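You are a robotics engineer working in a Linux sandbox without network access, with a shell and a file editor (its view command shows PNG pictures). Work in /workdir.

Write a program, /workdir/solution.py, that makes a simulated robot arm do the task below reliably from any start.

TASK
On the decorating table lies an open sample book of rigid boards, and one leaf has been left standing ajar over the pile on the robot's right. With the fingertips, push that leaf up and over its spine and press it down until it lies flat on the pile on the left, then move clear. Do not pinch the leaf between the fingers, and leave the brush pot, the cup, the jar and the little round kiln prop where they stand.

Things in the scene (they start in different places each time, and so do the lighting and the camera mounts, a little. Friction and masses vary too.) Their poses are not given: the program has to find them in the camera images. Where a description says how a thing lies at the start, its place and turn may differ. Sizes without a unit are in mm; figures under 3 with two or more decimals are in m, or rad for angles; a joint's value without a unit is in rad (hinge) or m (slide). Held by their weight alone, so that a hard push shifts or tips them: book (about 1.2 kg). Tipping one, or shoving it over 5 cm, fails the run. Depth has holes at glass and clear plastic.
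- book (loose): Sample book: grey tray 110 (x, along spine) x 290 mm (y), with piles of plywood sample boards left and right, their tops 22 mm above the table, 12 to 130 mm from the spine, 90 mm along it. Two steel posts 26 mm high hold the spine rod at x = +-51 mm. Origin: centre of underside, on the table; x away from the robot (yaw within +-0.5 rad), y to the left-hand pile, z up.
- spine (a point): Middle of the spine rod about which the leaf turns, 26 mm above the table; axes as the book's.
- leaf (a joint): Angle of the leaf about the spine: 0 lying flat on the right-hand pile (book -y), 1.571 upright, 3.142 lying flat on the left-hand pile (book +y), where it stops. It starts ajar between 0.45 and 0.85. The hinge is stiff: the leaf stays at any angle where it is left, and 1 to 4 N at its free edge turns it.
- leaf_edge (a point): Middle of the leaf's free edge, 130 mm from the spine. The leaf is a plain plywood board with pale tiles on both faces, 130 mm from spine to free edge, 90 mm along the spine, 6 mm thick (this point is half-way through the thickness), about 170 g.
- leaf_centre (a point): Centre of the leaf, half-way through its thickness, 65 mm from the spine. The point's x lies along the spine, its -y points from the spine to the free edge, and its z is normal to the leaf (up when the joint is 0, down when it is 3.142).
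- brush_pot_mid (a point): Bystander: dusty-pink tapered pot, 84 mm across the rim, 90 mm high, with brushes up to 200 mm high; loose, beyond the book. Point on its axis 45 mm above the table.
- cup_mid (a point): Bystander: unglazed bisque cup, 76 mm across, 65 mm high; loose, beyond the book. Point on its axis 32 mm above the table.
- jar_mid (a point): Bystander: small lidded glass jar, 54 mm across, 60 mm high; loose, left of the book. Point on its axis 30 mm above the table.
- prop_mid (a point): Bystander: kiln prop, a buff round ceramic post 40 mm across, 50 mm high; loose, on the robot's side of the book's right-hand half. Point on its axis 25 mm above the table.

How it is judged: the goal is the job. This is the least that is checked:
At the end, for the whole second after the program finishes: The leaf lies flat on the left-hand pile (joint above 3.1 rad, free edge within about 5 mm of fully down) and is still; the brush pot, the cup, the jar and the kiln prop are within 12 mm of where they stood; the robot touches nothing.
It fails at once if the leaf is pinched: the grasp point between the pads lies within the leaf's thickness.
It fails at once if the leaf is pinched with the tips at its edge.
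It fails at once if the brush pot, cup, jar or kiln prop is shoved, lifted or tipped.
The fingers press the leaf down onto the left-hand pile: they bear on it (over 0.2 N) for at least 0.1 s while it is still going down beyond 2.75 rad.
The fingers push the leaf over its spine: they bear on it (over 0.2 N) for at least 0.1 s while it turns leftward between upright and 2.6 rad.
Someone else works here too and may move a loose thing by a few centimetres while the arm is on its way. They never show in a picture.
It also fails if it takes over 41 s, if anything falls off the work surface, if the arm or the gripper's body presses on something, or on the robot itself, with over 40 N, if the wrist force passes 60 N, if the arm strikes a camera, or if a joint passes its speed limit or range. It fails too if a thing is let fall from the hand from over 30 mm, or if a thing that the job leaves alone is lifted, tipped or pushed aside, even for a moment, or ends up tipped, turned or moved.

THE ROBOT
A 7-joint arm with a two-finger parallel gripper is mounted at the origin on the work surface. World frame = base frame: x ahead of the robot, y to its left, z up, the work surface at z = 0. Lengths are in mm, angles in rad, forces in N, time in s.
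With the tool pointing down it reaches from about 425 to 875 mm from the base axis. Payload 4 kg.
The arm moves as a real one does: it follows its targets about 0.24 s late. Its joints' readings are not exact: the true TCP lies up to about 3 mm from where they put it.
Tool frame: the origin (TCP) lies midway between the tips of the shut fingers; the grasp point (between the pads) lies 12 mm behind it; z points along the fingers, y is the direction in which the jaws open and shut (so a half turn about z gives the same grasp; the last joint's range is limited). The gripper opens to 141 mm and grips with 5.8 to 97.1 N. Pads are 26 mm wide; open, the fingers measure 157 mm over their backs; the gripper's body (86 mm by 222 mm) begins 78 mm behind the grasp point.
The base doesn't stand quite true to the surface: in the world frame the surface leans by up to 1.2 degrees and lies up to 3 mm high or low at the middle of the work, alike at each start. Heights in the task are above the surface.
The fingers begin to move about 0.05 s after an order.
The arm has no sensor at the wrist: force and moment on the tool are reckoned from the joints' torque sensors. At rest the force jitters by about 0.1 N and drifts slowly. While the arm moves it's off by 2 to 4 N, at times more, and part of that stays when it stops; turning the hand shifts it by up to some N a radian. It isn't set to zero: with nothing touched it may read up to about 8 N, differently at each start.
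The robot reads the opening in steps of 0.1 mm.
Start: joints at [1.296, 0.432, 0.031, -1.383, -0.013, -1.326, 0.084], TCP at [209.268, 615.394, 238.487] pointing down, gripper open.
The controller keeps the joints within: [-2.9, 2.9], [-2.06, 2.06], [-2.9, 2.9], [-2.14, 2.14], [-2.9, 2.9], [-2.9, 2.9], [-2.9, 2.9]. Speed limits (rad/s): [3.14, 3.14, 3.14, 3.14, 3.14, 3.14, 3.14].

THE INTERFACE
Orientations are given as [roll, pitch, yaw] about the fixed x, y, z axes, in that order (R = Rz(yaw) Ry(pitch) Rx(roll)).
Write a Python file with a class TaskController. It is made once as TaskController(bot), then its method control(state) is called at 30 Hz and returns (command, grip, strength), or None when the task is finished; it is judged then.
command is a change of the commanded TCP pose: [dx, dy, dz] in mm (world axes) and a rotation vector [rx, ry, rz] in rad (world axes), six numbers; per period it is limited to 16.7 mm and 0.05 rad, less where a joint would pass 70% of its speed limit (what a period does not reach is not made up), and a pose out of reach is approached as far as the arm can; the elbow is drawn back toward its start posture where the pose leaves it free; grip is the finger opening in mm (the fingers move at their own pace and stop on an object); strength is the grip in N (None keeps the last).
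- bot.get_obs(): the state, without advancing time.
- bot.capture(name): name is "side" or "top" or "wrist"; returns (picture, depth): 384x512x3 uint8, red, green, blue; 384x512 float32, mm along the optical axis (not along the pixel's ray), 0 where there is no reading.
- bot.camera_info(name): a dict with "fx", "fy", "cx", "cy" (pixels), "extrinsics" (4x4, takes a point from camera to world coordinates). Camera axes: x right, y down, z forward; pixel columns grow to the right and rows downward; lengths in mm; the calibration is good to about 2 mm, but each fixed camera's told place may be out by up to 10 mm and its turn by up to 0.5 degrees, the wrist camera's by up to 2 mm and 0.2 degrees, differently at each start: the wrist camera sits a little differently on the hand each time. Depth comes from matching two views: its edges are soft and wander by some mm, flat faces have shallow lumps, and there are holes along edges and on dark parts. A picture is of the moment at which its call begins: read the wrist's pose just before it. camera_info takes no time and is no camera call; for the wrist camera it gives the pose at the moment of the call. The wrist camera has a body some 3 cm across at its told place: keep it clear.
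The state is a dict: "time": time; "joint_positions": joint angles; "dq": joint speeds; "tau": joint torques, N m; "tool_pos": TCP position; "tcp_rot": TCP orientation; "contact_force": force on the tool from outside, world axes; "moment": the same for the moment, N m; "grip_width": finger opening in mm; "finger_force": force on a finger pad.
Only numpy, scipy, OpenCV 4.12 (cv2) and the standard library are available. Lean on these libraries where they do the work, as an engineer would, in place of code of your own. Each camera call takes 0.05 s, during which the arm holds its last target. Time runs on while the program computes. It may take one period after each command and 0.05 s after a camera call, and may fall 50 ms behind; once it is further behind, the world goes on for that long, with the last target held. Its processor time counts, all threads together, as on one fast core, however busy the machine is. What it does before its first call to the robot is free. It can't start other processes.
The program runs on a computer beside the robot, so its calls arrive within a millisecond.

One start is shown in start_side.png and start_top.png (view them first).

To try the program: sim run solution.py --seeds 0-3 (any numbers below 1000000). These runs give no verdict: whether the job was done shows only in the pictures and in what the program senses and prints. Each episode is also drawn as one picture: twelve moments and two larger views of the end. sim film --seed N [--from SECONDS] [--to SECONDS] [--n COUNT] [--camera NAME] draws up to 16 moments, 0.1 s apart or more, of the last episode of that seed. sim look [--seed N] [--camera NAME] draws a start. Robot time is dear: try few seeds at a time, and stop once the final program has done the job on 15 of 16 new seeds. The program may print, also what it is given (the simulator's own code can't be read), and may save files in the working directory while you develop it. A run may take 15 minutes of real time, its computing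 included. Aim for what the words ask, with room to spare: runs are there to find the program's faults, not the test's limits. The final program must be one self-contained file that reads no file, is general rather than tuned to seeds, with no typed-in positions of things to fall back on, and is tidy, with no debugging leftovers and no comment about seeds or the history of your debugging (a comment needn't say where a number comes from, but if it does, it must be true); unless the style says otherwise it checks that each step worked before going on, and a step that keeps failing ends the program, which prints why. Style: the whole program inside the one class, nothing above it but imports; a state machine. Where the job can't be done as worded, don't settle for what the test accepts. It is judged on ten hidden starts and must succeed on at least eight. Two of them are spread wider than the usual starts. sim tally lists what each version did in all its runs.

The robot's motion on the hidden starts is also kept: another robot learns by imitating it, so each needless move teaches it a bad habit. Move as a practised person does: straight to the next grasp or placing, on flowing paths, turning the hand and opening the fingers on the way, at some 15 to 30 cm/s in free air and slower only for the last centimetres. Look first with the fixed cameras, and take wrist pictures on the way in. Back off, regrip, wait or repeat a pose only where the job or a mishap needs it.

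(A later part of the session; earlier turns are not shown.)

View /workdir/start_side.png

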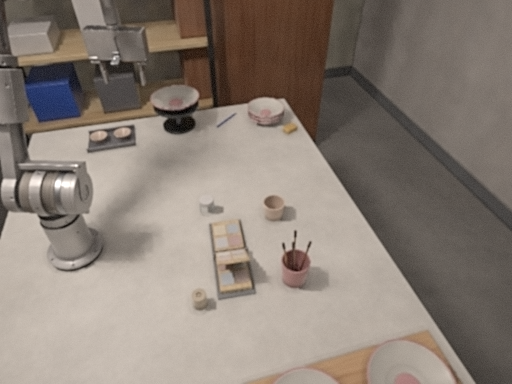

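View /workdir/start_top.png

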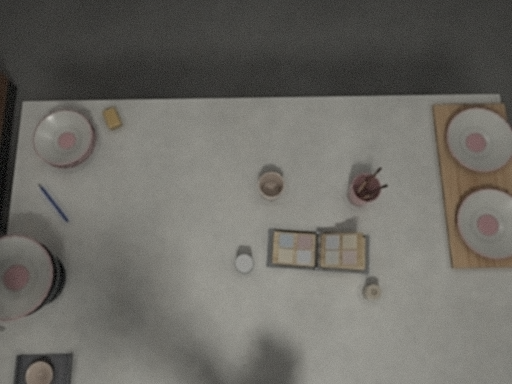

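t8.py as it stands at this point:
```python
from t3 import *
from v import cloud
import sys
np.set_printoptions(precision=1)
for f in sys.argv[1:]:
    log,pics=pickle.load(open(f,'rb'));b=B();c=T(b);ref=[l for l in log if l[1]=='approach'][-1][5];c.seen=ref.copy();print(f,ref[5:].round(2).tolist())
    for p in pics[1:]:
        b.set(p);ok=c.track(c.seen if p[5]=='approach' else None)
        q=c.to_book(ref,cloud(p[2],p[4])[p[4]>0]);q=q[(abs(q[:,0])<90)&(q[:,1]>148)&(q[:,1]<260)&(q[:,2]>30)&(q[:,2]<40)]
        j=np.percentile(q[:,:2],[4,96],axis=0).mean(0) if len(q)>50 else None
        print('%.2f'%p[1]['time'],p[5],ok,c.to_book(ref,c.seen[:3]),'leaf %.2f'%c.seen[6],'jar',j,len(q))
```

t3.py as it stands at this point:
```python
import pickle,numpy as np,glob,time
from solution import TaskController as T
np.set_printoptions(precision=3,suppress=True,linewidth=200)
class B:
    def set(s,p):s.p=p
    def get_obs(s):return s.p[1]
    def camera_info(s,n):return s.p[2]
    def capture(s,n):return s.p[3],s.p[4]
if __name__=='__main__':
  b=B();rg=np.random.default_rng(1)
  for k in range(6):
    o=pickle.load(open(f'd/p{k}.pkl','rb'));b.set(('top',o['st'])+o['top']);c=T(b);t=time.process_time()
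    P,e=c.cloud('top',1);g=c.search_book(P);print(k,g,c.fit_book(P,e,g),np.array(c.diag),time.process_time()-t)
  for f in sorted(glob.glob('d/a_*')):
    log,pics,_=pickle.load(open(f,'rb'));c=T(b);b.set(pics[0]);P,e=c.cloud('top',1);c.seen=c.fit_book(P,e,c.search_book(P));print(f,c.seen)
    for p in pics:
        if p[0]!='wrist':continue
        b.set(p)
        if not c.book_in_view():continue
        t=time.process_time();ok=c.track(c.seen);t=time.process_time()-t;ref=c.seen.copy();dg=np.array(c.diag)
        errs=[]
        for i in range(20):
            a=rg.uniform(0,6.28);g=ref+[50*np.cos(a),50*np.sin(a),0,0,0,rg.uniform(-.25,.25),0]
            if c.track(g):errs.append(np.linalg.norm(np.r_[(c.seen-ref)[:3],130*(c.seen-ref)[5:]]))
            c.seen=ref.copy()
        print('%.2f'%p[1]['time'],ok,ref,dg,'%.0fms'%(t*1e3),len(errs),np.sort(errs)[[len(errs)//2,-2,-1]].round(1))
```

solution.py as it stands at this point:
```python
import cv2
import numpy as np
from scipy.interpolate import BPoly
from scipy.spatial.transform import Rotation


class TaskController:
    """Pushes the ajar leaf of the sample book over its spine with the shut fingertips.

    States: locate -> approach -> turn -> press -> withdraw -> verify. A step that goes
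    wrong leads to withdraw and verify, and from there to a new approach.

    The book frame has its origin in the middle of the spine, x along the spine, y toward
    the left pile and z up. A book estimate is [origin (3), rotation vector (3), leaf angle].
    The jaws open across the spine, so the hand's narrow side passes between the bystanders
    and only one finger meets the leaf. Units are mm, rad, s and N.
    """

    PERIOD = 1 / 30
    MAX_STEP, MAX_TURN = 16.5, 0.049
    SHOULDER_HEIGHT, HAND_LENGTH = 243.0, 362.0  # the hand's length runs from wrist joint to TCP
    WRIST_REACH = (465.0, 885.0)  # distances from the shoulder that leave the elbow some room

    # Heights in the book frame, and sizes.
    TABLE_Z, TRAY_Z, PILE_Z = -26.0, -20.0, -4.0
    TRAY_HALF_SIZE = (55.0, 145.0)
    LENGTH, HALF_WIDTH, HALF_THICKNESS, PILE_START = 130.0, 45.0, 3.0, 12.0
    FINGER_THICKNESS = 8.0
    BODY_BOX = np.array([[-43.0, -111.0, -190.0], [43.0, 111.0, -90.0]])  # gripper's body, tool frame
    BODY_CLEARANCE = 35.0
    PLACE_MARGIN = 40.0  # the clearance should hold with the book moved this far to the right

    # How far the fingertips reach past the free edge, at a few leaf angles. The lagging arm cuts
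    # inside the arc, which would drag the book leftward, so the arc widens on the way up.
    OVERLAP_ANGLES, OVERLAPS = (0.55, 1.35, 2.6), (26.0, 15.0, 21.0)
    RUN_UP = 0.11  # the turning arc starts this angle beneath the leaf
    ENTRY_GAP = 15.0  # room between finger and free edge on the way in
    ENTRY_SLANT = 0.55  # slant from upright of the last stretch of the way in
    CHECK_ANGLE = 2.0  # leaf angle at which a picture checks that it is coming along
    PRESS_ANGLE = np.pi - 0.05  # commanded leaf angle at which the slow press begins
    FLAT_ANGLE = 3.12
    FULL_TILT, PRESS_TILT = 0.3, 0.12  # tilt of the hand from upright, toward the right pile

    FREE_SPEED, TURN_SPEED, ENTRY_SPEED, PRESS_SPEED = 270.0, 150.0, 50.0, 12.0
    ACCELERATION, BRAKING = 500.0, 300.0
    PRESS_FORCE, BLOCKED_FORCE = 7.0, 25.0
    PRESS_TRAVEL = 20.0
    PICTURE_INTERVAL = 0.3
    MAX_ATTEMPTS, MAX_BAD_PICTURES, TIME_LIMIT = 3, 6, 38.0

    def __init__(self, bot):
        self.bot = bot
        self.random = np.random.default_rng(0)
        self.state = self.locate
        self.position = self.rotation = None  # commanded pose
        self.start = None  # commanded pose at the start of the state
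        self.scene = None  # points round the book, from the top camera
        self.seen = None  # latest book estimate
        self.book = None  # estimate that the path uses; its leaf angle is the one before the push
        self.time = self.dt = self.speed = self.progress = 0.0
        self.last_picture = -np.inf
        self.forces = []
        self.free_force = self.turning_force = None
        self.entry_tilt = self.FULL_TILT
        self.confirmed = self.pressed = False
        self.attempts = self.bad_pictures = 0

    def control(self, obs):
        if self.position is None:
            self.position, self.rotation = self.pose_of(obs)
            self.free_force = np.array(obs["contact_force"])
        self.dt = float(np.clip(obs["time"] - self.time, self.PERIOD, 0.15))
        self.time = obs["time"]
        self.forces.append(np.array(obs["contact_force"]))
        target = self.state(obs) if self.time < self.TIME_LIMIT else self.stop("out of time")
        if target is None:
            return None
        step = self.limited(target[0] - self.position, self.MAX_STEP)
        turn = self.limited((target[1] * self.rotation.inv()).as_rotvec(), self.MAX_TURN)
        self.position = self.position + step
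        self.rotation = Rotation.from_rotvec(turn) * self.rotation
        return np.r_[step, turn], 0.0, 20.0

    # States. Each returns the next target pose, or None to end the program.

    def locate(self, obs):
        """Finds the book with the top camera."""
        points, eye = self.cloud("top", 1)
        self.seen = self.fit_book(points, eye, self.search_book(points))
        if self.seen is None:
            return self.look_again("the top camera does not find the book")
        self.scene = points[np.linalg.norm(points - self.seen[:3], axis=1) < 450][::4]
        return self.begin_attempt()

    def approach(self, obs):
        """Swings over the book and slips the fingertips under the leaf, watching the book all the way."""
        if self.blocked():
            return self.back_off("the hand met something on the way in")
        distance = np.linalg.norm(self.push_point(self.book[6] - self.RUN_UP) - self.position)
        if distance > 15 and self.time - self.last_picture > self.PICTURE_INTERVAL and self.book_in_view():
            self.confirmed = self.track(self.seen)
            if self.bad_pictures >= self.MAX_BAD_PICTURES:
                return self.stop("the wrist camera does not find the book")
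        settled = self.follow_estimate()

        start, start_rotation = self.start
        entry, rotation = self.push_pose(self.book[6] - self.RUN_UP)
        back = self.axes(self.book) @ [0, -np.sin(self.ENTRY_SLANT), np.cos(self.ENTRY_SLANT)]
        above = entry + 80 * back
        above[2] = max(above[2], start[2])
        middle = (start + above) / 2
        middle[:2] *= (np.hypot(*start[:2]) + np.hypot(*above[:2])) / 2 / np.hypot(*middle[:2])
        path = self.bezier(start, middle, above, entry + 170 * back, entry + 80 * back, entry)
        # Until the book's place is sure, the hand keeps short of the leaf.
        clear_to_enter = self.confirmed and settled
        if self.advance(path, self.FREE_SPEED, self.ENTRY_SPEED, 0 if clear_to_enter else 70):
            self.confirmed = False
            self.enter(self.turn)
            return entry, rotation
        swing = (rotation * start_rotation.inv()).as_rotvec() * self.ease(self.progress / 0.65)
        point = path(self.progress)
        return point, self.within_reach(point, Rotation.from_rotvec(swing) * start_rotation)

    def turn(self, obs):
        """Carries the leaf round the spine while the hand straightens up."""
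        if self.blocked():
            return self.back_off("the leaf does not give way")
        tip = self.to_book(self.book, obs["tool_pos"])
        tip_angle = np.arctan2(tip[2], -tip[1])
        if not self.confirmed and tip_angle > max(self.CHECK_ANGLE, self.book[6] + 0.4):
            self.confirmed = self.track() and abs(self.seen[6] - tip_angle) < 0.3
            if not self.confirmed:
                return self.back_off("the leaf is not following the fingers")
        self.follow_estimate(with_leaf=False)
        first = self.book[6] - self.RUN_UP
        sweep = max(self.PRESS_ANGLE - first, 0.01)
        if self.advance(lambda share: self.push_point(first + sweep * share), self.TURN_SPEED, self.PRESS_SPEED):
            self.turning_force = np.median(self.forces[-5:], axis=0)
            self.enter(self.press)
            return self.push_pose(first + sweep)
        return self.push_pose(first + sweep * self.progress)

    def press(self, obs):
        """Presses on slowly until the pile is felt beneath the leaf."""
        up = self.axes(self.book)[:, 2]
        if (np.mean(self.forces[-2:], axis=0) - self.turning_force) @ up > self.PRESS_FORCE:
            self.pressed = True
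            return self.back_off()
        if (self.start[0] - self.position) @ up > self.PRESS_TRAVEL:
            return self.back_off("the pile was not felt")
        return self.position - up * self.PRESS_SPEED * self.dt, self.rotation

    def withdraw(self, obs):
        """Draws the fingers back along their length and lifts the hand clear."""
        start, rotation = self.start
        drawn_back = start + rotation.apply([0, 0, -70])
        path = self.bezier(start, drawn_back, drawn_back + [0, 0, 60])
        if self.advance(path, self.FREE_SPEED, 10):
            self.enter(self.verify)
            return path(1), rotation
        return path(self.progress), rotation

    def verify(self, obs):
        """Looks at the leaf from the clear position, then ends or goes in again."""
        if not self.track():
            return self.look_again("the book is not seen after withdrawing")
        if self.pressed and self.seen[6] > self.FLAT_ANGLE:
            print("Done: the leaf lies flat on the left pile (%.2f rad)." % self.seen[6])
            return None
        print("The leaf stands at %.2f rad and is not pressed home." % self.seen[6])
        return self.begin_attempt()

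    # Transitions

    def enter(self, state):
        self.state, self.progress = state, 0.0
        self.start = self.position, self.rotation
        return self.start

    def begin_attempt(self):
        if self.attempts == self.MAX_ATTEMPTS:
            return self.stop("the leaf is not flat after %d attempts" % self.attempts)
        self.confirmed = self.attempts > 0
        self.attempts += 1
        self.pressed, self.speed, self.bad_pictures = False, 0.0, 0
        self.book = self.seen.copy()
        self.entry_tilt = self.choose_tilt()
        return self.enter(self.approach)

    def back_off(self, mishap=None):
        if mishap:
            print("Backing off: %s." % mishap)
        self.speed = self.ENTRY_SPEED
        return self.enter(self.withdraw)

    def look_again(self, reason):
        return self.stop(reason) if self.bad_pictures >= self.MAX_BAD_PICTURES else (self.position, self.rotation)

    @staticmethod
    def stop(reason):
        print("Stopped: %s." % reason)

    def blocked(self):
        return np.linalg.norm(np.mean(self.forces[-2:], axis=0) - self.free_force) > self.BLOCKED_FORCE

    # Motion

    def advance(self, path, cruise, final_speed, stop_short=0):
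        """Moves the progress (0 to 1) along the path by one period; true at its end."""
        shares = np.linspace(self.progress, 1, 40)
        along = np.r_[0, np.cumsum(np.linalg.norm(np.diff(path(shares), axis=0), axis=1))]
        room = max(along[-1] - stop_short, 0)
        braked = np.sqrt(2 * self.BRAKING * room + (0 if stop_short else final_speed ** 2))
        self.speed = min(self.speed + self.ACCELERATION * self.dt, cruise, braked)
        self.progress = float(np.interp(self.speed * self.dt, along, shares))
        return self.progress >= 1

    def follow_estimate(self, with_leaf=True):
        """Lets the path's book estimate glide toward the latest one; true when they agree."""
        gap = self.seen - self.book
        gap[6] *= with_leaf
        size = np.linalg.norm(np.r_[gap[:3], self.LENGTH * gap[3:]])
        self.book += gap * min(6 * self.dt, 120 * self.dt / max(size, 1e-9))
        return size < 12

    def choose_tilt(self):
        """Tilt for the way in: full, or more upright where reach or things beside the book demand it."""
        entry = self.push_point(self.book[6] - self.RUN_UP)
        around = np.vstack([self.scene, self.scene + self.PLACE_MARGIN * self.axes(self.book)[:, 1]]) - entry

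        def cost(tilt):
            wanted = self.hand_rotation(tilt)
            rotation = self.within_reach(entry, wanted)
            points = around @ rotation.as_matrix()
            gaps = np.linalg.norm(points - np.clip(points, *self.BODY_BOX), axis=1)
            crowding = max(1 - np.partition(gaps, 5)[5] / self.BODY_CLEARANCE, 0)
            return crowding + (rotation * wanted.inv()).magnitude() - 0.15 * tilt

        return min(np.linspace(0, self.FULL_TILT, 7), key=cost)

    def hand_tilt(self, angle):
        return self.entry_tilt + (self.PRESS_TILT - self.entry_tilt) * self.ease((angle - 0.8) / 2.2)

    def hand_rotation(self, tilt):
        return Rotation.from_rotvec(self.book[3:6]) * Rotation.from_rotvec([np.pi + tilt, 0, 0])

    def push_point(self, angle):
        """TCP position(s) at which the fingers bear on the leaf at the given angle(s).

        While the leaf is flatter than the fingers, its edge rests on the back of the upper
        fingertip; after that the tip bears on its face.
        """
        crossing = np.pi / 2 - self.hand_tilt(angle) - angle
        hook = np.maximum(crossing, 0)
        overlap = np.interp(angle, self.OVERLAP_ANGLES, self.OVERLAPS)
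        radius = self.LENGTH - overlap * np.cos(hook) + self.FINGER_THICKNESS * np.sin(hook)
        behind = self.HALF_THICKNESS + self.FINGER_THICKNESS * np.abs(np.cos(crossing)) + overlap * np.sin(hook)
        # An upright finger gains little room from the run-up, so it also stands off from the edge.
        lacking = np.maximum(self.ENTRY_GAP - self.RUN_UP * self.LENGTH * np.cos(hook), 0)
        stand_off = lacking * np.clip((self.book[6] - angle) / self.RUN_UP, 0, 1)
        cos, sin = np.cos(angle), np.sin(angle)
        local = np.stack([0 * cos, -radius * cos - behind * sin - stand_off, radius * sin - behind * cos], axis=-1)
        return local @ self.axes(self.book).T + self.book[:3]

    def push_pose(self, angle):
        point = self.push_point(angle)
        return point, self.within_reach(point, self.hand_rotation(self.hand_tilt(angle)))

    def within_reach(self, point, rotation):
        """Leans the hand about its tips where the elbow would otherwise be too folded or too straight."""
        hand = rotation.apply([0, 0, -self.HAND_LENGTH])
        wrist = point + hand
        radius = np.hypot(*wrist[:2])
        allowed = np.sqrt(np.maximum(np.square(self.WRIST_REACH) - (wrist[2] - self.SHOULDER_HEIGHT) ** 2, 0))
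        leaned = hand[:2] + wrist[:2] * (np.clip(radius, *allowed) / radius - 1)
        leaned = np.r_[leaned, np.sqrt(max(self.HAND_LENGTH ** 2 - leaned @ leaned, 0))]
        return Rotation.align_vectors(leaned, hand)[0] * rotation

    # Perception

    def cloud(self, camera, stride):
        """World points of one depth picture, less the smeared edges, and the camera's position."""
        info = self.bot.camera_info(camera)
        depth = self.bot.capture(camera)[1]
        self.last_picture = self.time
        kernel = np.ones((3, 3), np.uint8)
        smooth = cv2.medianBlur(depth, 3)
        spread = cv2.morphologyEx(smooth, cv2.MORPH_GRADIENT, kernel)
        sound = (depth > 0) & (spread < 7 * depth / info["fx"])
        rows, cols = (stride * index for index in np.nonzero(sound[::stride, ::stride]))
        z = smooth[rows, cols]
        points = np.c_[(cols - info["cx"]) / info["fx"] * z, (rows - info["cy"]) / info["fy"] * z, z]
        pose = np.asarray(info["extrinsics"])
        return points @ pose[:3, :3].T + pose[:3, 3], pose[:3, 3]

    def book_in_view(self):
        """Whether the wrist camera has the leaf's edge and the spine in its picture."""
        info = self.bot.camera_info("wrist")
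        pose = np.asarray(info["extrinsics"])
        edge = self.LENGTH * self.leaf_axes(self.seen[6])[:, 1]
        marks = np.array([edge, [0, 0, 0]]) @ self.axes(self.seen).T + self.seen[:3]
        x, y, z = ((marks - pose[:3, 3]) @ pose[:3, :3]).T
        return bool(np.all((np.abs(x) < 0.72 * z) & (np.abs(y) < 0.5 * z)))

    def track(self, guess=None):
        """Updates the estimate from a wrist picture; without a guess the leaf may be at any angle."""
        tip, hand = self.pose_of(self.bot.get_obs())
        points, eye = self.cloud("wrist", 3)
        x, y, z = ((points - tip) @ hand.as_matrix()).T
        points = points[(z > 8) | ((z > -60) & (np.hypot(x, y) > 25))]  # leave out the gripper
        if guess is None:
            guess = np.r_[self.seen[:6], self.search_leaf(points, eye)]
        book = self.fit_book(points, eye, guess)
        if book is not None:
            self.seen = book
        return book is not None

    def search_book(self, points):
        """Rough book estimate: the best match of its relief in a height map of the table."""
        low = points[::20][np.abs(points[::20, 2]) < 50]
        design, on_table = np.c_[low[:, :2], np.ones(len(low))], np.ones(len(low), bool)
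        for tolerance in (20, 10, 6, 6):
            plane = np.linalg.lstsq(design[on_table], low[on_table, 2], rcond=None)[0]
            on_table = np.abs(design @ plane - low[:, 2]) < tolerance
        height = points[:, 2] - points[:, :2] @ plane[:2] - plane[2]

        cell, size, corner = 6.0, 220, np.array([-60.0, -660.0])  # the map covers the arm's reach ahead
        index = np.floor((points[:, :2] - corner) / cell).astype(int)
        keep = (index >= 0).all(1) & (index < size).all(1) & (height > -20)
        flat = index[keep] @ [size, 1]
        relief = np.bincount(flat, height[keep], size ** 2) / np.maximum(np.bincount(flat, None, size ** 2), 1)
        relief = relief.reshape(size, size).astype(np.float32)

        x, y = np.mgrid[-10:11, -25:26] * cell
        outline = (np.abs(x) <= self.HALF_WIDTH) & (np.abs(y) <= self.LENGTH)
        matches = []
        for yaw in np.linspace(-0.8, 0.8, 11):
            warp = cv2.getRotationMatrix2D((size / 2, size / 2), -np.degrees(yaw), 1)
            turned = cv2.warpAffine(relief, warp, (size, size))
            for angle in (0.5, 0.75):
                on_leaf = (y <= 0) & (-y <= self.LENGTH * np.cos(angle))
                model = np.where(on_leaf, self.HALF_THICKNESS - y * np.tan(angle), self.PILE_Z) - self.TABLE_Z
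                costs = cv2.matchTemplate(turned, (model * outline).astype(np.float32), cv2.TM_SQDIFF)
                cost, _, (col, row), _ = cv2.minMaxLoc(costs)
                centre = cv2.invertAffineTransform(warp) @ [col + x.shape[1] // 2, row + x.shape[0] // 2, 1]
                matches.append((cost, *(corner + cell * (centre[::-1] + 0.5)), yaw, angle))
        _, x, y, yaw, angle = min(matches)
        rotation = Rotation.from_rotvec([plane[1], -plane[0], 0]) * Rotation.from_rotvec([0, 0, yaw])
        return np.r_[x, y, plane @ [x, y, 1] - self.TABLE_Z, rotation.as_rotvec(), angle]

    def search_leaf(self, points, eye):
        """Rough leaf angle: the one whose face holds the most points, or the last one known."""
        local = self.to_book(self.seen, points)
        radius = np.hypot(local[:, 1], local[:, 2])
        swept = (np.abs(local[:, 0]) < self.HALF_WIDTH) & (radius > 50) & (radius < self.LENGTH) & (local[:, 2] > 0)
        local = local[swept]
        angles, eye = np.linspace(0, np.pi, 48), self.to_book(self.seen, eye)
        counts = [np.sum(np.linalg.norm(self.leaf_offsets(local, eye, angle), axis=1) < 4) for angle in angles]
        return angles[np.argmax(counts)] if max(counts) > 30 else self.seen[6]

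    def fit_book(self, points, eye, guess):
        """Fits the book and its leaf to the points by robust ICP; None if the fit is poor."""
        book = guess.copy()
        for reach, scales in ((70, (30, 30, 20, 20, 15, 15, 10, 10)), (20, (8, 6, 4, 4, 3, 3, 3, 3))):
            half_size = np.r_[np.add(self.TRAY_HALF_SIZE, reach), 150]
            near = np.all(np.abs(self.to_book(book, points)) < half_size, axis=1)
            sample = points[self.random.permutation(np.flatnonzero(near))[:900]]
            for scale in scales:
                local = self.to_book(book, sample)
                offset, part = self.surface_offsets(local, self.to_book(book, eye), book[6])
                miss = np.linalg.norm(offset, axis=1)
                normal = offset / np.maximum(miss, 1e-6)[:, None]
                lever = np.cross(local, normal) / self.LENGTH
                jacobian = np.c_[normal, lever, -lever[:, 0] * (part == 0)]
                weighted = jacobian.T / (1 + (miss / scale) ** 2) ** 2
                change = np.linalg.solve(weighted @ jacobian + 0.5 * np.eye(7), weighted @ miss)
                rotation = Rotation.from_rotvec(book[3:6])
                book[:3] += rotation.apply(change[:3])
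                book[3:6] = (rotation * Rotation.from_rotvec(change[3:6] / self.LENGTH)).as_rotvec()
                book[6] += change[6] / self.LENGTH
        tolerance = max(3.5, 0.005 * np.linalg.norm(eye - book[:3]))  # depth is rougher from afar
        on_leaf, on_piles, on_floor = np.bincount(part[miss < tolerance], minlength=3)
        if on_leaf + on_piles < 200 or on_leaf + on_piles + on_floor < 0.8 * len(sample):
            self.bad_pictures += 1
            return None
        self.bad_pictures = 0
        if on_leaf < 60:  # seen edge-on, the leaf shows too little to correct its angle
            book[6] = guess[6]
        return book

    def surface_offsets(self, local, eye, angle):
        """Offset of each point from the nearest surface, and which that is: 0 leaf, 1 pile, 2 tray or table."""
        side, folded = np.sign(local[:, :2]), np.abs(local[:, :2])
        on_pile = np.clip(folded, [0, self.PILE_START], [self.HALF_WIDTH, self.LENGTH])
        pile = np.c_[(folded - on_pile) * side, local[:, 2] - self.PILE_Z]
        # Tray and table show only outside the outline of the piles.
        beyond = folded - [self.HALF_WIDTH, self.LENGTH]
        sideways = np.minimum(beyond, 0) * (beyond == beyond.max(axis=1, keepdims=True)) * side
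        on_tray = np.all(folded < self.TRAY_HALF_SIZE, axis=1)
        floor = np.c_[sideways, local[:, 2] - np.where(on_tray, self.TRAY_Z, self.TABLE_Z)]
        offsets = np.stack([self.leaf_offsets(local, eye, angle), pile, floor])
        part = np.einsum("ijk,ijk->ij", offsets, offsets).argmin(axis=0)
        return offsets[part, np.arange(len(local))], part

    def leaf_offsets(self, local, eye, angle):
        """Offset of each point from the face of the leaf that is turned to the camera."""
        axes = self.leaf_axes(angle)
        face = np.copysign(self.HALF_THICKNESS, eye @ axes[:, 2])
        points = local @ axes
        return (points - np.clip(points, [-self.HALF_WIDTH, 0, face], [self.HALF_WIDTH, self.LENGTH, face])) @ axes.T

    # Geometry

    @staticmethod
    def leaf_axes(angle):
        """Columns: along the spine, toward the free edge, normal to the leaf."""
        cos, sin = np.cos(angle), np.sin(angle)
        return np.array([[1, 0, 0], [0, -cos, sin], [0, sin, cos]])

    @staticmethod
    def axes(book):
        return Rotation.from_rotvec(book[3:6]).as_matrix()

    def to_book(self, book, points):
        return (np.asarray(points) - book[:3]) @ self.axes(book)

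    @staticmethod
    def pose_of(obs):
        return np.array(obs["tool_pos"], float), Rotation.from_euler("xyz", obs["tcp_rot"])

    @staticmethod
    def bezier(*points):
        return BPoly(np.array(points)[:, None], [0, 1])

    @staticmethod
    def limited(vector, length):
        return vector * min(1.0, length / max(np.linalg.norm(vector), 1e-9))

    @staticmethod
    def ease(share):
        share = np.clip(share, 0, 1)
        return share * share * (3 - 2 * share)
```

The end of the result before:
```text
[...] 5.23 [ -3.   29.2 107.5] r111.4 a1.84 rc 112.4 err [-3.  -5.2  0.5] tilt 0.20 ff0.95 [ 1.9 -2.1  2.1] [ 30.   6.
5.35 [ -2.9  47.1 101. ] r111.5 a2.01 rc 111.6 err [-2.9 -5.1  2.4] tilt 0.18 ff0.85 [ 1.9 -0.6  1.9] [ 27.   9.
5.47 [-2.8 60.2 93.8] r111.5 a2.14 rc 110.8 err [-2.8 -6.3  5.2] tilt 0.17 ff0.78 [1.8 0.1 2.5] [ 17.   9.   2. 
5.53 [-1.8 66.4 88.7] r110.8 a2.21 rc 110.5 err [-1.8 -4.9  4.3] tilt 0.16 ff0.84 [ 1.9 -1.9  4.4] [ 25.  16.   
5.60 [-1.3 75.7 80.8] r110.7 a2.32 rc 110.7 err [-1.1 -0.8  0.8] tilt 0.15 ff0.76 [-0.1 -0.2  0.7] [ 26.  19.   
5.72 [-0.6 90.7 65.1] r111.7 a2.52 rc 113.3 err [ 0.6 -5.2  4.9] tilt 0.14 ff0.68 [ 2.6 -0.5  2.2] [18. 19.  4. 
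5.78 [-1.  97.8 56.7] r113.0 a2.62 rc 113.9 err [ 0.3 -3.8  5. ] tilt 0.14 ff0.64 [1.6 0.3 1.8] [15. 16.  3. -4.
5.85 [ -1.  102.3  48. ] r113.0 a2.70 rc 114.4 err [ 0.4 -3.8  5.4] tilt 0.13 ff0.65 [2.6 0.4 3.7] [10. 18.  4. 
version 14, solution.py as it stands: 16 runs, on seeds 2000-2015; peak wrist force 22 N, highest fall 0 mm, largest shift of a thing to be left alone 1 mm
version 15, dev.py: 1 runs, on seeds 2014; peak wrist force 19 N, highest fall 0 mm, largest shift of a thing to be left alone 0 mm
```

```bash
cd /workdir; python3 - <<'E'
s=open('solution.py').read()
a=s.index("    # How far the fingertips reach past");b=s.index("    RUN_UP =")
s=s[:a]+"""    # How far the fingertips reach past the free edge, at a few leaf angles. Creeping outward at first,
    # their friction holds the book back; creeping inward near upright, it presses the book to the table.
    OVERLAP_ANGLES, OVERLAPS = (0.5, 1.1, 2.1), (25.0, 15.0, 27.0)
"""+s[b:]
open('solution.py','w').write(s)
E
mk(){ (cat solution.py; sed "s/TAG/$1/" harness.txt; cat) > dev.py; sim run dev.py --seeds $2 | grep -v -e '^1 run' -e printed -e drawn; }
for s in 2014 106 2011 5; do mk h2 $s < watch.txt; done; python3 t8.py d/h2_* | cut -c1-90
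```

```text
seed 2014: ran (8.92 s)
  peaks (forces smoothed over 0.04 s; joint_speed as a share of its limit): {'wrist_N': 19.88, 'joint_speed': 0.18}
    Done: the leaf lies flat on the left pile (3.14 rad).
    saved h2_625_126 tilt 0.30
seed 106: ran (10.45 s)
  peaks (forces smoothed over 0.04 s; joint_speed as a share of its limit): {'wrist_N': 18.7, 'joint_speed': 0.2}
    Done: the leaf lies flat on the left pile (3.14 rad).
    saved h2_501_-270 tilt 0.30
seed 2011: ran (12.5 s, 0.07 s of it while the program computed)
  peaks (forces smoothed over 0.04 s; joint_speed as a share of its limit): {'wrist_N': 18.17, 'joint_speed': 0.23}
    Backing off: the leaf is not following the fingers.
    The leaf stands at 1.96 rad and is not pressed home.
    Done: the leaf lies flat on the left pile (3.14 rad).
    saved h2_502_-113 tilt 0.30
seed 5: ran (9.01 s, 0.07 s of it while the program computed)
  peaks (forces smoothed over 0.04 s; joint_speed as a share of its limit): {'wrist_N': 18.71, 'joint_speed': 0.19}
    Done: the leaf lies flat on the left pile (3.14 rad).
    saved h2_620_215 tilt 0.30
d/h2_501_-270.pkl [-0.05, 0.84]
3.65 approach True [-4.3  0.7 -0.6] leaf 0.84 jar [-43.6 188.1] 1011
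3.97 approach True [-1.   0.4 -0.5] leaf 0.84 jar [-43.7 188.4] 937
4.28 approach True [-1.6  0.8 -0.3] leaf 0.83 jar [-43.5 186.9] 827
4.60 approach True [-0.8  0.1  0. ] leaf 0.84 jar [-42.2 186.8] 761
5.12 turn True [ 0.7  0.  -0. ] leaf 0.80 jar [-42.2 185.5] 1102
5.40 turn True [ 0.5  0.4 -0.1] leaf 0.80 jar [-41.3 182.9] 1088
5.68 turn True [ 1.   1.  -0.1] leaf 1.00 jar [-42.4 186.2] 1171
5.97 turn True [ 1.5  9.  -0.3] leaf 1.00 jar [-42.  186.8] 1186
6.25 turn True [ 5.9 25.  -0.5] leaf 1.60 jar [-42.4 194.7] 1342
6.53 turn True [ 4.4 30.1 -0.7] leaf 1.87 jar [-42.  200.7] 1584
6.58 turn True [ 4.1 29.9 -0.7] leaf 1.91 jar [-40.6 201. ] 1537
6.83 turn True [ 4.9 30.1 -1. ] leaf 2.30 jar [-32.6 201.2] 1041
7.12 turn True [ 5.1 29.7 -1. ] leaf 2.82 jar [ 12.8 177.9] 179
9.10 verify True [ 2.1 30.  -0.6] leaf 3.14 jar [-37.  201.5] 991
d/h2_502_-113.pkl [-0.26, 1.96]
3.28 approach False [0. 0. 0.] leaf 1.96 jar [-37.2 155.1] 343
3.60 approach False [0. 0. 0.] leaf 1.96 jar [-36.7 156.5] 318
3.92 approach False [0. 0. 0.] leaf 1.96 jar [-36.8 157.5] 282
4.23 approach False [0. 0. 0.] leaf 1.96 jar [-37.2 157.5] 271
4.58 turn True [  1.  -54.6   0.3] leaf 0.71 jar None 0
4.87 turn True [  1.9 -54.5   0.4] leaf 0.71 jar None 0
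5.15 turn True [  2.  -53.6   0.2] leaf 0.86 jar [-36.3 157.4] 391
5.43 turn True [ -0.8 -53.1   0.1] leaf 0.86 jar [-36.8 157.6] 402
5.72 turn True [  1.4 -38.    0.1] leaf 1.54 jar [-36.8 157.2] 451
6.00 turn True [ -1.4 -15.6   0.2] leaf 1.54 jar [-37.4 163.2] 1062
6.15 turn True [ 1.3 -6.2  0.2] leaf 1.74 jar [-34.8 167.5] 1371
7.20 verify True [-2.8 -0.6 -0. ] leaf 1.97 jar [-38.9 171.4] 1115
7.52 approach True [ 1.5 -0.6 -0.1] leaf 1.96 jar [-38.7 171. ] 1032
7.83 approach True [-0.4  0.1 -0.2] leaf 1.96 jar [-38.6 171.1] 936
8.15 approach True [ 1.2 -0.   0. ] leaf 1.96 jar [-38.4 171.4] 1095
8.43 turn True [-1.  -0.1  0.2] leaf 1.96 jar [-38.5 171.4] 1434
8.72 turn True [-1.1 -0.1  0.3] leaf 1.96 jar [-37.1 171.5] 1603
9.00 turn True [ 0.9 -0.4  0.4] leaf 2.30 jar [-30.4 171.2] 1367
9.12 turn True [ 1.2 -0.6  0.6] leaf 2.48 jar [-27. 172.] 1144
9.40 turn True [ 2.  -1.2  0.8] leaf 2.85 jar [-18.5 172.5] 327
11.15 verify True [ 1.  -2.1  0.6] leaf 3.14 jar [-30.9 171.5] 1251
d/h2_620_215.pkl [-0.22, 0.47]
2.12 approach True [-1.  -1.4  0. ] leaf 0.47 jar None 0
2.44 approach True [ 0.7 -0.3 -0.3] leaf 0.47 jar None 0
2.76 approach True [ 0.6 -0.6 -0.3] leaf 0.47 jar [ 55.3 207.2] 1101
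3.08 approach True [-2.   0.1 -0. ] leaf 0.47 jar [ 54.5 192.4] 251
3.56 turn True [0.3 1.  0.3] leaf 0.47 jar None 0
3.84 turn True [0.5 0.8 0.3] leaf 0.47 jar None 0
4.12 turn True [1.3 2.5 0.2] leaf 0.62 jar None 0
4.41 turn True [-0.5  3.   0.1] leaf 0.94 jar [ 55.4 201.2] 982
4.69 turn True [-0.7  1.9  0. ] leaf 0.94 jar [ 56.2 207.7] 1416
4.97 turn True [ 1.   3.6 -0. ] leaf 0.94 jar [ 55.1 207.4] 1529
5.26 turn True [ 1.   3.2 -0. ] leaf 1.99 jar [ 55.8 207.9] 1968
5.34 turn True [-0.1  3.   0. ] leaf 2.12 jar [ 55.8 208. ] 2154
5.62 turn True [1.2 2.7 0.1] leaf 2.52 jar [ 55.6 208.2] 2935
5.91 turn True [1.2 2.5 0.2] leaf 2.91 jar [ 55.5 208.3] 4276
7.66 verify True [1.2 2.1 0.3] leaf 3.14 jar [ 54.8 208.1] 2152
d/h2_625_126.pkl [0.02, 0.76]
2.48 approach True [ 0.7 -1.7  0.1] leaf 0.76 jar [-47.5 178.3] 1203
2.80 approach True [-2.8 -0.7 -0.1] leaf 0.76 jar [-46.6 178. ] 1086
3.12 approach True [-1.4 -0.5 -0.2] leaf 0.77 jar [-46.2 177.8] 908
3.43 approach True [-0.3 -0.1  0. ] leaf 0.77 jar [-46.1 177.9] 795
3.85 turn True [-0.4  0.7  0.2] leaf 0.76 jar [-45.9 172.1] 840
4.13 turn True [-1.1  1.1  0.2] leaf 0.76 jar [-45.9 171.3] 854
4.42 turn True [-2.7  1.8  0.2] leaf 0.94 jar [-45.6 178.4] 1198
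4.70 turn True [-0.9 -0.1  0. ] leaf 0.94 jar [-46.2 178.2] 1183
4.98 turn True [-4.2  1.2  0. ] leaf 1.60 jar [-46.  178.4] 1336
5.27 turn True [-1.5  2.4  0. ] leaf 1.99 jar [-43.5 178.8] 1460
5.35 turn True [-3.   2.  -0.1] leaf 2.12 jar [-41.4 178.9] 1385
5.63 turn True [-2.3  1.9  0.1] leaf 2.51 jar [-32.9 179.5] 801
5.92 turn True [-1.5  1.3  0.1] leaf 2.90 jar None 20
7.57 verify True [-3.7  1.7  0.3] leaf 3.14 jar [-40.5 179.4] 1092
```

```bash
cd /workdir; cat > t9.py <<'E'
from t3 import *
import sys
np.set_printoptions(precision=1,suppress=True,linewidth=220)
for f in sys.argv[1:]:
    log,pics=pickle.load(open(f,'rb'));c=T(None);print(f)
    i0=[i for i,l in enumerate(log) if l[1]=='turn'][0];ref=log[i0][5];ax=c.axes(ref)
    for l in log[i0+6:i0+60]:
        if l[1]!='turn':break
        o=l[0];p=c.to_book(ref,o['tool_pos'])
        print('%.2f'%o['time'],p,'r%.1f a%.2f'%(np.hypot(*p[1:]),np.arctan2(p[2],-p[1])),'ff%.2f'%o['finger_force'],(o['contact_force']-log[0][0]['contact_force'])@ax,'w%.1f'%o['grip_width'])
E
python3 t9.py d/h2_502_-113.pkl d/h2_501_-270.pkl; sim film --seed 2011 --from 5.1 --to 6.6 --n 12 --camera wrist
```

```text
d/h2_502_-113.pkl
4.83 [   0.1 -113.7   54.2] r126.0 a0.44 ff0.00 [ 0.4 -2.4 -2.5] w0.4
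4.87 [  -0.6 -111.9   54.9] r124.6 a0.46 ff0.00 [ 0.1 -1.3 -3. ] w0.4
4.95 [  -0.4 -107.6   60.2] r123.3 a0.51 ff0.00 [ 0.  -2.9  0.3] w0.4
4.98 [  -0.  -105.7   62.8] r123.0 a0.54 ff0.00 [-0.9 -3.2 -1.1] w0.4
5.02 [  -0.  -104.    65.3] r122.8 a0.56 ff0.92 [ 0.3 -3.7 -3.3] w0.4
5.05 [  -0.7 -102.7   67.8] r123.1 a0.58 ff1.02 [ 0.3 -6.7 -3.7] w0.4
5.08 [ -0.8 -99.4  71.3] r122.3 a0.62 ff1.12 [ 0.4 -5.5 -2.4] w0.4
5.12 [ -0.8 -95.3  75. ] r121.3 a0.67 ff1.11 [-0.2 -4.6 -2.9] w0.4
5.15 [ -0.6 -91.   78.6] r120.3 a0.71 ff0.91 [-1.  -3.6 -2.4] w0.4
5.23 [ -0.3 -80.7  86.9] r118.6 a0.82 ff0.92 [-0.4 -4.  -1.7] w0.4
5.27 [ -0.3 -76.8  89.8] r118.1 a0.86 ff0.91 [-0.2 -4.1 -2.6] w0.4
5.30 [ -0.2 -73.1  92.1] r117.6 a0.90 ff0.91 [-0.1 -4.3 -1. ] w0.4
5.33 [ -0.4 -69.6  94.3] r117.2 a0.93 ff0.96 [ 0.5 -5.3 -3.1] w0.4
5.37 [ -0.7 -65.5  96.6] r116.7 a0.98 ff1.04 [-0.3 -5.9 -1.2] w0.4
5.40 [ -0.9 -60.6  98.9] r116.0 a1.02 ff1.20 [ 0.2 -6.7 -0.2] w0.4
5.43 [ -0.9 -55.7 100.8] r115.2 a1.07 ff1.14 [-0.1 -5.   0.4] w0.4
5.52 [ -0.8 -43.2 104.6] r113.2 a1.18 ff1.08 [-0.5 -5.5 -0.2] w0.4
5.55 [ -0.7 -38.3 105.8] r112.5 a1.22 ff1.03 [-1.2 -5.3 -0.8] w0.4
5.58 [ -0.6 -33.9 106.6] r111.9 a1.26 ff1.01 [-0.5 -5.5  1.7] w0.4
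5.62 [ -0.6 -30.  107.2] r111.3 a1.30 ff1.05 [-0.6 -6.9  0. ] w0.4
5.65 [ -0.6 -25.7 107.7] r110.7 a1.34 ff1.11 [-0.8 -7.3  1. ] w0.4
5.68 [ -0.5 -20.6 108. ] r109.9 a1.38 ff1.06 [-1.2 -5.8  1.5] w0.4
5.72 [ -0.4 -15.1 108. ] r109.0 a1.43 ff1.02 [ 0.  -5.4  1.8] w0.4
5.80 [ -0.2  -1.9 107. ] r107.0 a1.55 ff1.14 [ 0.7 -4.1  1.9] w0.4
5.83 [ -0.2   3.  106.4] r106.4 a1.60 ff1.12 [ 1.  -4.9  2.4] w0.4
5.87 [ -0.1   7.2 105.6] r105.9 a1.64 ff1.11 [-0.7 -4.8  3.1] w0.4
5.90 [ -0.   10.9 104.6] r105.2 a1.68 ff1.19 [-0.6 -6.7  1.6] w0.4
5.93 [  0.   15.2 103.1] r104.3 a1.72 ff1.21 [ 0.  -6.6  2.7] w0.4
5.97 [  0.1  20.2 101.4] r103.4 a1.77 ff1.20 [-0.4 -6.3  2.4] w0.4
6.00 [ 0.1 25.4 99.4] r102.6 a1.82 ff1.20 [-0.7 -5.9  3.1] w0.4
6.08 [ 0.2 37.5 94.1] r101.3 a1.95 ff1.23 [ 0.3 -5.   2.5] w0.4
6.12 [ 0.2 42.  92.3] r101.4 a2.00 ff1.21 [-0.1 -3.5  3.6] w0.4
6.15 [ 0.3 45.9 90.6] r101.6 a2.04 ff1.21 [ 0.1 -3.6  3. ] w0.4
d/h2_501_-270.pkl
5.37 [  -0.8 -102.3   65.9] r121.7 a0.57 ff0.00 [ 2.8 -2.5 -1.3] w0.4
5.40 [  -1.5 -100.4   66.7] r120.6 a0.59 ff0.00 [ 1.9 -2.7 -0.1] w0.4
5.48 [ -2.5 -95.6  72.5] r120.0 a0.65 ff0.00 [ 0.9 -2.8 -0.8] w0.4
5.52 [ -2.6 -93.6  75.3] r120.1 a0.68 ff1.07 [ 1.8 -2.  -0.1] w0.4
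5.55 [ -2.7 -92.   77.7] r120.4 a0.70 ff0.91 [ 3.1 -3.9 -2.9] w0.4
5.58 [ -3.1 -89.9  80.2] r120.5 a0.73 ff0.93 [ 3.1 -4.6 -3.1] w0.4
5.62 [ -4.  -87.4  83.2] r120.6 a0.76 ff0.95 [ 2.1 -5.3 -2.3] w0.4
5.65 [ -4.1 -83.3  86.5] r120.1 a0.80 ff0.98 [ 0.7 -4.1 -1.1] w0.4
5.68 [ -3.8 -78.6  89.6] r119.2 a0.85 ff1.04 [ 0.4 -4.2 -1.2] w0.4
5.77 [ -2.2 -65.9  96.3] r116.7 a0.97 ff0.95 [ 0.6 -3.9 -0.1] w0.4
5.80 [ -1.5 -60.9  98.5] r115.8 a1.02 ff0.91 [ 1.9 -2.7  0.2] w0.4
5.83 [ -0.8 -56.3 100.2] r114.9 a1.06 ff0.98 [ 2.  -4.8 -0.2] w0.4
5.87 [ -0.3 -51.9 101.7] r114.2 a1.10 ff0.98 [ 2.4 -5.3  0.1] w0.4
5.90 [ -0.4 -47.5 103.1] r113.5 a1.14 ff0.95 [ 1.  -5.2 -1.3] w0.4
5.93 [ -0.5 -42.5 104.5] r112.8 a1.18 ff1.09 [ 0.8 -4.8  1. ] w0.4
5.97 [ -0.4 -37.3 105.9] r112.3 a1.23 ff1.09 [ 1.  -4.6  2.2] w0.4
6.05 [  0.1 -24.3 108.3] r111.0 a1.35 ff1.05 [ 2.2 -5.   2.3] w0.4
6.08 [  0.4 -19.3 108.9] r110.6 a1.40 ff1.01 [ 2.7 -4.6  2.1] w0.4
6.12 [  0.7 -14.7 109.1] r110.1 a1.44 ff0.98 [ 2.4 -4.5  3. ] w0.4
6.15 [  0.8 -10.5 108.9] r109.4 a1.47 ff1.03 [ 3.1 -4.8  2. ] w0.4
6.18 [  0.5  -6.2 108.5] r108.7 a1.51 ff1.12 [ 1.6 -4.8  1.7] w0.4
6.22 [  0.3  -1.2 107.9] r107.9 a1.56 ff1.12 [ 0.9 -5.9  2.2] w0.4
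6.25 [  0.4   4.3 107.1] r107.2 a1.61 ff1.11 [ 1.1 -4.6  2.6] w0.4
6.33 [  0.7  17.4 104.1] r105.5 a1.74 ff1.10 [ 1.6 -4.4  2.3] w0.4
6.37 [  0.8  22.3 102.7] r105.1 a1.78 ff1.09 [ 2.7 -3.5  2.8] w0.4
6.40 [  1.   26.8 101.3] r104.8 a1.83 ff1.08 [ 1.5 -4.   3.8] w0.4
6.43 [ 1.1 30.8 99.6] r104.3 a1.87 ff1.10 [ 1.5 -4.5  3.8] w0.4
6.47 [ 0.9 34.7 97.6] r103.6 a1.91 ff1.09 [ 1.9 -4.7  4.2] w0.4
6.50 [ 0.7 38.9 95.3] r102.9 a1.96 ff1.15 [ 2.2 -6.2  3. ] w0.4
6.53 [ 0.7 43.8 92.8] r102.6 a2.01 ff1.12 [ 1.2 -4.4  3.5] w0.4
6.67 [ 1.2 63.4 81.8] r103.5 a2.23 ff1.00 [ 0.5 -3.7  3.5] w0.4
6.70 [ 1.3 67.9 79.5] r104.5 a2.28 ff0.93 [ 1.4 -3.4  2.6] w0.4
6.73 [ 1.3 71.7 77.3] r105.5 a2.32 ff0.93 [ 0.7 -3.4  3.3] w0.4
6.77 [ 1.5 75.2 74.8] r106.1 a2.36 ff0.92 [ 1.2 -1.6  4. ] w0.4
6.80 [ 1.9 78.2 71.6] r106.0 a2.40 ff0.95 [ 0.4 -2.6  5.9] w0.4
6.83 [ 2.2 81.3 67.7] r105.8 a2.45 ff0.93 [ 1.9 -2.3  4.4] w0.4
6.92 [ 2.6 94.1 56.8] r109.9 a2.60 ff0.79 [ 1.9 -3.8  1.1] w0.4
6.95 [  3.4 101.2  52.9] r114.2 a2.66 ff0.71 [ 1.6 -3.7  1.1] w0.4
6.98 [  4.4 107.8  49.4] r118.5 a2.71 ff0.65 [ 2.  -3.2  1.6] w0.4
7.02 [  5.4 113.3  45.6] r122.1 a2.76 ff0.66 [ 0.8 -3.8  2.3] w0.4
7.05 [  6.2 118.4  41.6] r125.4 a2.80 ff0.58 [ 2.4 -0.5  1.4] w0.4
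7.08 [  6.3 121.4  37.4] r127.0 a2.84 ff0.57 [ 1.1 -1.6  2.3] w0.4
7.12 [  6.2 123.7  33.6] r128.2 a2.88 ff0.57 [ 2.  -3.7  3.3] w0.4
7.20 [  6.  128.3  25. ] r130.7 a2.95 ff0.53 [ 2.  -1.4  1.9] w0.4
picture: /workdir/pics/part_2_2011.png
```

```bash
cd /workdir; mk(){ (cat solution.py; sed "s/TAG/$1/" harness.txt; cat) > dev.py; sim run dev.py --seeds $2 | grep -v -e '^1 run' -e printed -e drawn; }
cat > push.txt <<'E'
_L = TaskController
class TaskController(_L):
    t0 = None
    def choose_tilt(s): return 0.0
    def push_point(s, a): return s.axes(s.book) @ [0, -150, -9] + s.book[:3]
    def hand_tilt(s, a): return 0.0
    def turn(s, obs):
        if s.t0 is None: s.t0 = s.time
        t = s.time - s.t0
        if t > 3.2: return None
        d = np.interp(t, [0.5, 2.0, 2.4, 2.65], [0, 22, 22, 40])
        p, r = s.push_pose(0)
        return p + s.axes(s.book)[:, 1] * d, r
E
for s in 2011 5; do mk k $s < push.txt; done; sed -i 's/log\[i0+6:i0+60\]/log[i0+6:i0+100:2]/' t9.py; python3 t9.py d/k_*
```

```text
seed 2011: ran (9.33 s)
  peaks (forces smoothed over 0.04 s; joint_speed as a share of its limit): {'wrist_N': 3.45, 'joint_speed': 0.2}
    saved k_488_-166 tilt 0.00
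seed 5: ran (8.2 s)
  peaks (forces smoothed over 0.04 s; joint_speed as a share of its limit): {'wrist_N': 3.79, 'joint_speed': 0.15}
    saved k_617_213 tilt 0.00
d/k_488_-166.pkl
5.00 [   1.4 -150.6   -1.6] r150.6 a-0.01 ff0.00 [-0.  -1.6  0.3] w0.4
5.07 [   0.  -150.2   -4.2] r150.3 a-0.03 ff0.00 [-0.3 -2.5  0.8] w0.4
5.13 [  -0.2 -150.3   -5.9] r150.4 a-0.04 ff0.00 [ 0.1 -1.   0.5] w0.4
5.20 [  -0.2 -150.6   -7.3] r150.8 a-0.05 ff0.00 [-0.7 -0.9  1.1] w0.4
5.27 [  -0.3 -150.9   -8.5] r151.1 a-0.06 ff0.00 [ 0.5 -1.5  1.1] w0.4
5.33 [  -0.7 -151.1   -9.6] r151.4 a-0.06 ff0.00 [-0.  -1.4  1.2] w0.4
5.40 [  -1.1 -151.2  -10.5] r151.5 a-0.07 ff0.00 [ 0.1 -2.9  1.2] w0.4
5.47 [  -1.1 -151.1  -10.7] r151.5 a-0.07 ff0.00 [-0.  -2.5  1.8] w0.4
5.53 [  -0.9 -150.9  -10.4] r151.2 a-0.07 ff0.00 [-0.5 -3.1  0.7] w0.4
5.60 [  -0.5 -150.3  -10. ] r150.7 a-0.07 ff0.00 [-0.4 -2.8  0.9] w0.4
5.67 [  -0.2 -149.6   -9.7] r149.9 a-0.06 ff0.00 [-0.6 -3.5  0.9] w0.4
5.73 [   0.  -148.7   -9.4] r149.0 a-0.06 ff0.00 [-0.7 -3.2  0.3] w0.4
5.80 [   0.1 -147.7   -9.1] r148.0 a-0.06 ff0.00 [ 0.2 -1.5  0.7] w0.4
5.87 [   0.1 -146.7   -9. ] r147.0 a-0.06 ff0.00 [-0.3 -2.2  0.6] w0.4
5.93 [   0.1 -145.7   -8.9] r146.0 a-0.06 ff0.00 [-0.3 -2.7  0.2] w0.4
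6.00 [   0.1 -144.7   -8.8] r145.0 a-0.06 ff0.00 [-0.3 -3.5  0.8] w0.4
6.07 [   0.1 -143.7   -8.8] r144.0 a-0.06 ff0.00 [ 0.3 -3.6 -0.2] w0.4
6.13 [   0.1 -142.8   -8.8] r143.0 a-0.06 ff0.00 [ 0.2 -2.   0.3] w0.4
6.20 [   0.1 -141.8   -8.8] r142.0 a-0.06 ff0.00 [-0.6 -2.2 -0.2] w0.4
6.27 [   0.  -140.8   -8.8] r141.1 a-0.06 ff0.00 [ 0.1 -2.4 -0.4] w0.4
6.33 [   0.  -139.8   -8.8] r140.1 a-0.06 ff0.00 [-0.1 -3.7 -0.5] w0.4
6.40 [   0.1 -139.4   -8.8] r139.6 a-0.06 ff0.71 [-1.1 -4.8 -1.1] w0.4
6.47 [   0.1 -139.4   -8.7] r139.7 a-0.06 ff0.38 [-0.7 -4.7 -0.8] w0.4
6.53 [   0.  -139.4   -8.7] r139.7 a-0.06 ff0.42 [ 0.7 -4.  -0.4] w0.4
6.60 [  -0.1 -139.4   -8.6] r139.7 a-0.06 ff0.56 [ 0.9 -4.  -0.3] w0.4
6.67 [  -0.5 -138.7   -8.6] r139.0 a-0.06 ff1.04 [-0.5 -5.4 -0.8] w0.4
6.73 [  -0.7 -137.3   -8.6] r137.6 a-0.06 ff1.05 [-0.7 -5.3  0.5] w0.4
6.80 [  -0.7 -135.9   -8.6] r136.2 a-0.06 ff1.09 [-1.5 -6.1  1.5] w0.4
6.87 [  -0.5 -134.3   -8.6] r134.6 a-0.06 ff1.08 [-0.4 -4.2  1.3] w0.4
6.93 [  -0.3 -132.7   -8.6] r133.0 a-0.06 ff1.06 [-0.4 -4.9  0.3] w0.4
7.00 [  -0.1 -131.4   -8.6] r131.7 a-0.07 ff1.06 [-1.8 -4.3  0.9] w0.4
7.07 [   0.  -130.5   -8.6] r130.8 a-0.07 ff1.15 [-1.2 -5.1  1.6] w0.4
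7.13 [   0.2 -129.6   -8.6] r129.8 a-0.07 ff1.17 [-0.8 -4.6  1.8] w0.4
7.20 [   0.4 -128.7   -8.6] r129.0 a-0.07 ff1.09 [-0.5 -5.   2. ] w0.4
7.27 [   0.4 -128.5   -8.6] r128.7 a-0.07 ff1.16 [-0.4 -5.2  2.5] w0.4
7.33 [   0.4 -128.4   -8.6] r128.7 a-0.07 ff1.36 [-0.3 -6.   2.6] w0.4
7.40 [   0.3 -127.7   -8.6] r128.0 a-0.07 ff1.31 [ 0.1 -5.7  1.2] w0.4
7.47 [   0.  -126.1   -8.6] r126.4 a-0.07 ff1.36 [-0.6 -6.9  1.7] w0.4
7.53 [  -0.2 -123.3   -8.6] r123.6 a-0.07 ff1.39 [ 0.4 -6.7  1.4] w0.4
7.60 [  -0.1 -119.3   -8.7] r119.6 a-0.07 ff1.32 [-1.5 -6.   1.9] w0.4
7.67 [   0.  -115.7   -8.8] r116.0 a-0.08 ff0.99 [ 0.2 -3.8  1. ] w0.4
7.73 [   0.1 -113.7   -8.8] r114.0 a-0.08 ff1.08 [ 0.1 -4.   2.7] w0.4
7.80 [   0.1 -112.8   -8.8] r113.1 a-0.08 ff1.17 [-0.7 -5.2  2. ] w0.4
7.87 [   0.  -112.2   -8.8] r112.5 a-0.08 ff1.17 [-0.5 -4.5  2.2] w0.4
7.93 [   0.  -111.7   -8.8] r112.0 a-0.08 ff1.24 [-0.6 -4.9  1.9] w0.4
8.00 [   0.1 -111.1   -8.8] r111.4 a-0.08 ff1.35 [-1.1 -4.8  1.6] w0.4
d/k_617_213.pkl
3.87 [   0.6 -153.5   -2.1] r153.5 a-0.01 ff0.00 [ 2.8 -1.6  1.3] w0.4
3.93 [   0.  -151.1   -4.6] r151.1 a-0.03 ff0.00 [ 3.1 -1.9  0.4] w0.4
4.00 [  -0.5 -149.1   -6.2] r149.2 a-0.04 ff0.00 [ 3.4 -2.4  0.6] w0.4
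4.07 [  -0.9 -147.8   -7.2] r147.9 a-0.05 ff0.00 [ 2.5 -0.3  0.8] w0.4
4.13 [  -0.6 -148.8   -8. ] r149.0 a-0.05 ff0.00 [ 3.1 -1.6  0.4] w0.4
4.20 [  -0.4 -150.    -8.8] r150.3 a-0.06 ff0.00 [ 2.4 -1.3  0.2] w0.4
4.27 [  -0.2 -151.3   -9.6] r151.6 a-0.06 ff0.00 [ 3.  -0.2  0.7] w0.4
4.33 [  -0.  -152.6  -10.3] r152.9 a-0.07 ff0.00 [2.8 0.  1.3] w0.4
4.40 [   0.3 -153.9  -10.9] r154.3 a-0.07 ff0.00 [ 3.6 -0.3  1.5] w0.4
4.47 [   0.4 -153.9  -10.9] r154.3 a-0.07 ff0.00 [2.4 0.2 1.2] w0.4
4.53 [   0.3 -151.8  -10.5] r152.2 a-0.07 ff0.00 [ 3.1 -1.5  0.5] w0.4
4.60 [   0.3 -150.2  -10.1] r150.5 a-0.07 ff0.00 [ 3.4 -2.8  0.4] w0.4
4.67 [   0.3 -148.7   -9.7] r149.1 a-0.06 ff0.00 [ 4.  -1.5  0.2] w0.4
4.73 [   0.2 -147.3   -9.4] r147.6 a-0.06 ff0.00 [ 3.5 -1.6 -0.4] w0.4
4.80 [   0.2 -146.    -9.1] r146.3 a-0.06 ff0.00 [ 3.5 -2.  -0.7] w0.4
4.87 [   0.2 -144.9   -9. ] r145.1 a-0.06 ff0.00 [ 2.7 -1.9 -0.7] w0.4
4.93 [   0.1 -143.7   -8.9] r144.0 a-0.06 ff0.00 [ 2.  -1.9  0.1] w0.4
5.00 [   0.1 -142.7   -8.8] r143.0 a-0.06 ff0.00 [ 2.4 -1.6  0.9] w0.4
5.07 [   0.1 -141.7   -8.8] r142.0 a-0.06 ff0.00 [ 3.1 -0.8  0.4] w0.4
5.13 [   0.  -140.8   -8.8] r141.0 a-0.06 ff0.00 [ 3.  -1.3  0.2] w0.4
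5.20 [   0.  -139.8   -8.9] r140.1 a-0.06 ff0.00 [ 2.6 -1.4  1.1] w0.4
5.27 [  -0.  -139.5   -8.8] r139.8 a-0.06 ff0.60 [ 3.4 -3.   0.9] w0.4
5.33 [  -0.1 -139.4   -8.8] r139.6 a-0.06 ff1.01 [ 4.2 -4.1  0.3] w0.4
5.40 [  -0.7 -138.7   -8.9] r138.9 a-0.06 ff1.04 [ 4.2 -3.7  0.1] w0.4
5.47 [  -1.4 -137.7   -8.9] r138.0 a-0.06 ff1.18 [ 3.9 -5.1  0.5] w0.4
5.53 [  -1.3 -136.6   -8.9] r136.9 a-0.06 ff1.28 [ 3.9 -5.1  1.5] w0.4
5.60 [  -1.1 -135.4   -8.9] r135.7 a-0.07 ff1.31 [ 4.2 -5.5  2. ] w0.4
5.67 [  -1.  -134.3   -8.9] r134.6 a-0.07 ff1.37 [ 3.  -5.2  2.3] w0.4
5.73 [  -1.  -133.2   -9. ] r133.5 a-0.07 ff1.36 [ 4.2 -4.7  3.5] w0.4
5.80 [  -1.1 -132.1   -9.2] r132.4 a-0.07 ff1.31 [ 2.9 -5.6  2. ] w0.4
5.87 [  -1.2 -131.1   -9.3] r131.5 a-0.07 ff1.27 [ 2.8 -4.1  2.9] w0.4
5.93 [  -1.2 -130.5   -9.3] r130.8 a-0.07 ff1.28 [ 2.8 -3.7  2.6] w0.4
6.00 [  -1.1 -130.1   -9.3] r130.4 a-0.07 ff1.25 [ 3.  -3.2  2.6] w0.4
6.07 [  -0.9 -129.7   -9.3] r130.0 a-0.07 ff1.15 [ 3.8 -3.7  1.4] w0.4
6.13 [  -0.7 -129.3   -9.3] r129.6 a-0.07 ff1.04 [ 2.7 -3.6  0.4] w0.4
6.20 [  -0.5 -128.9   -9.2] r129.3 a-0.07 ff1.02 [ 2.5 -4.   0. ] w0.4
6.27 [  -0.3 -128.3   -9.2] r128.6 a-0.07 ff1.30 [ 2.4 -4.5 -1.2] w0.4
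6.33 [   0.1 -126.3   -9.1] r126.6 a-0.07 ff1.03 [ 2.1 -4.2 -1.6] w0.4
6.40 [   0.9 -123.    -8.4] r123.3 a-0.07 ff1.00 [ 1.7 -3.3 -2.3] w0.4
6.47 [   1.5 -118.7   -7.5] r119.0 a-0.06 ff0.81 [ 2.9 -3.4 -1.4] w0.4
6.53 [   1.6 -115.2   -6.9] r115.4 a-0.06 ff0.68 [ 3.  -2.6 -1. ] w0.4
6.60 [   1.5 -113.1   -6.6] r113.3 a-0.06 ff0.74 [ 3.3 -3.5 -2.1] w0.4
6.67 [   1.4 -112.2   -6.6] r112.4 a-0.06 ff1.00 [ 4.2 -4.6  0.6] w0.4
6.73 [   1.4 -112.    -6.7] r112.2 a-0.06 ff1.42 [ 3.7 -5.9  2.6] w0.4
6.80 [   1.4 -111.4   -6.9] r111.6 a-0.06 ff1.39 [ 4.3 -5.5  2.8] w0.4
6.87 [   1.  -110.6   -7.3] r110.8 a-0.07 ff1.24 [ 2.7 -4.5  2. ] w0.4
```

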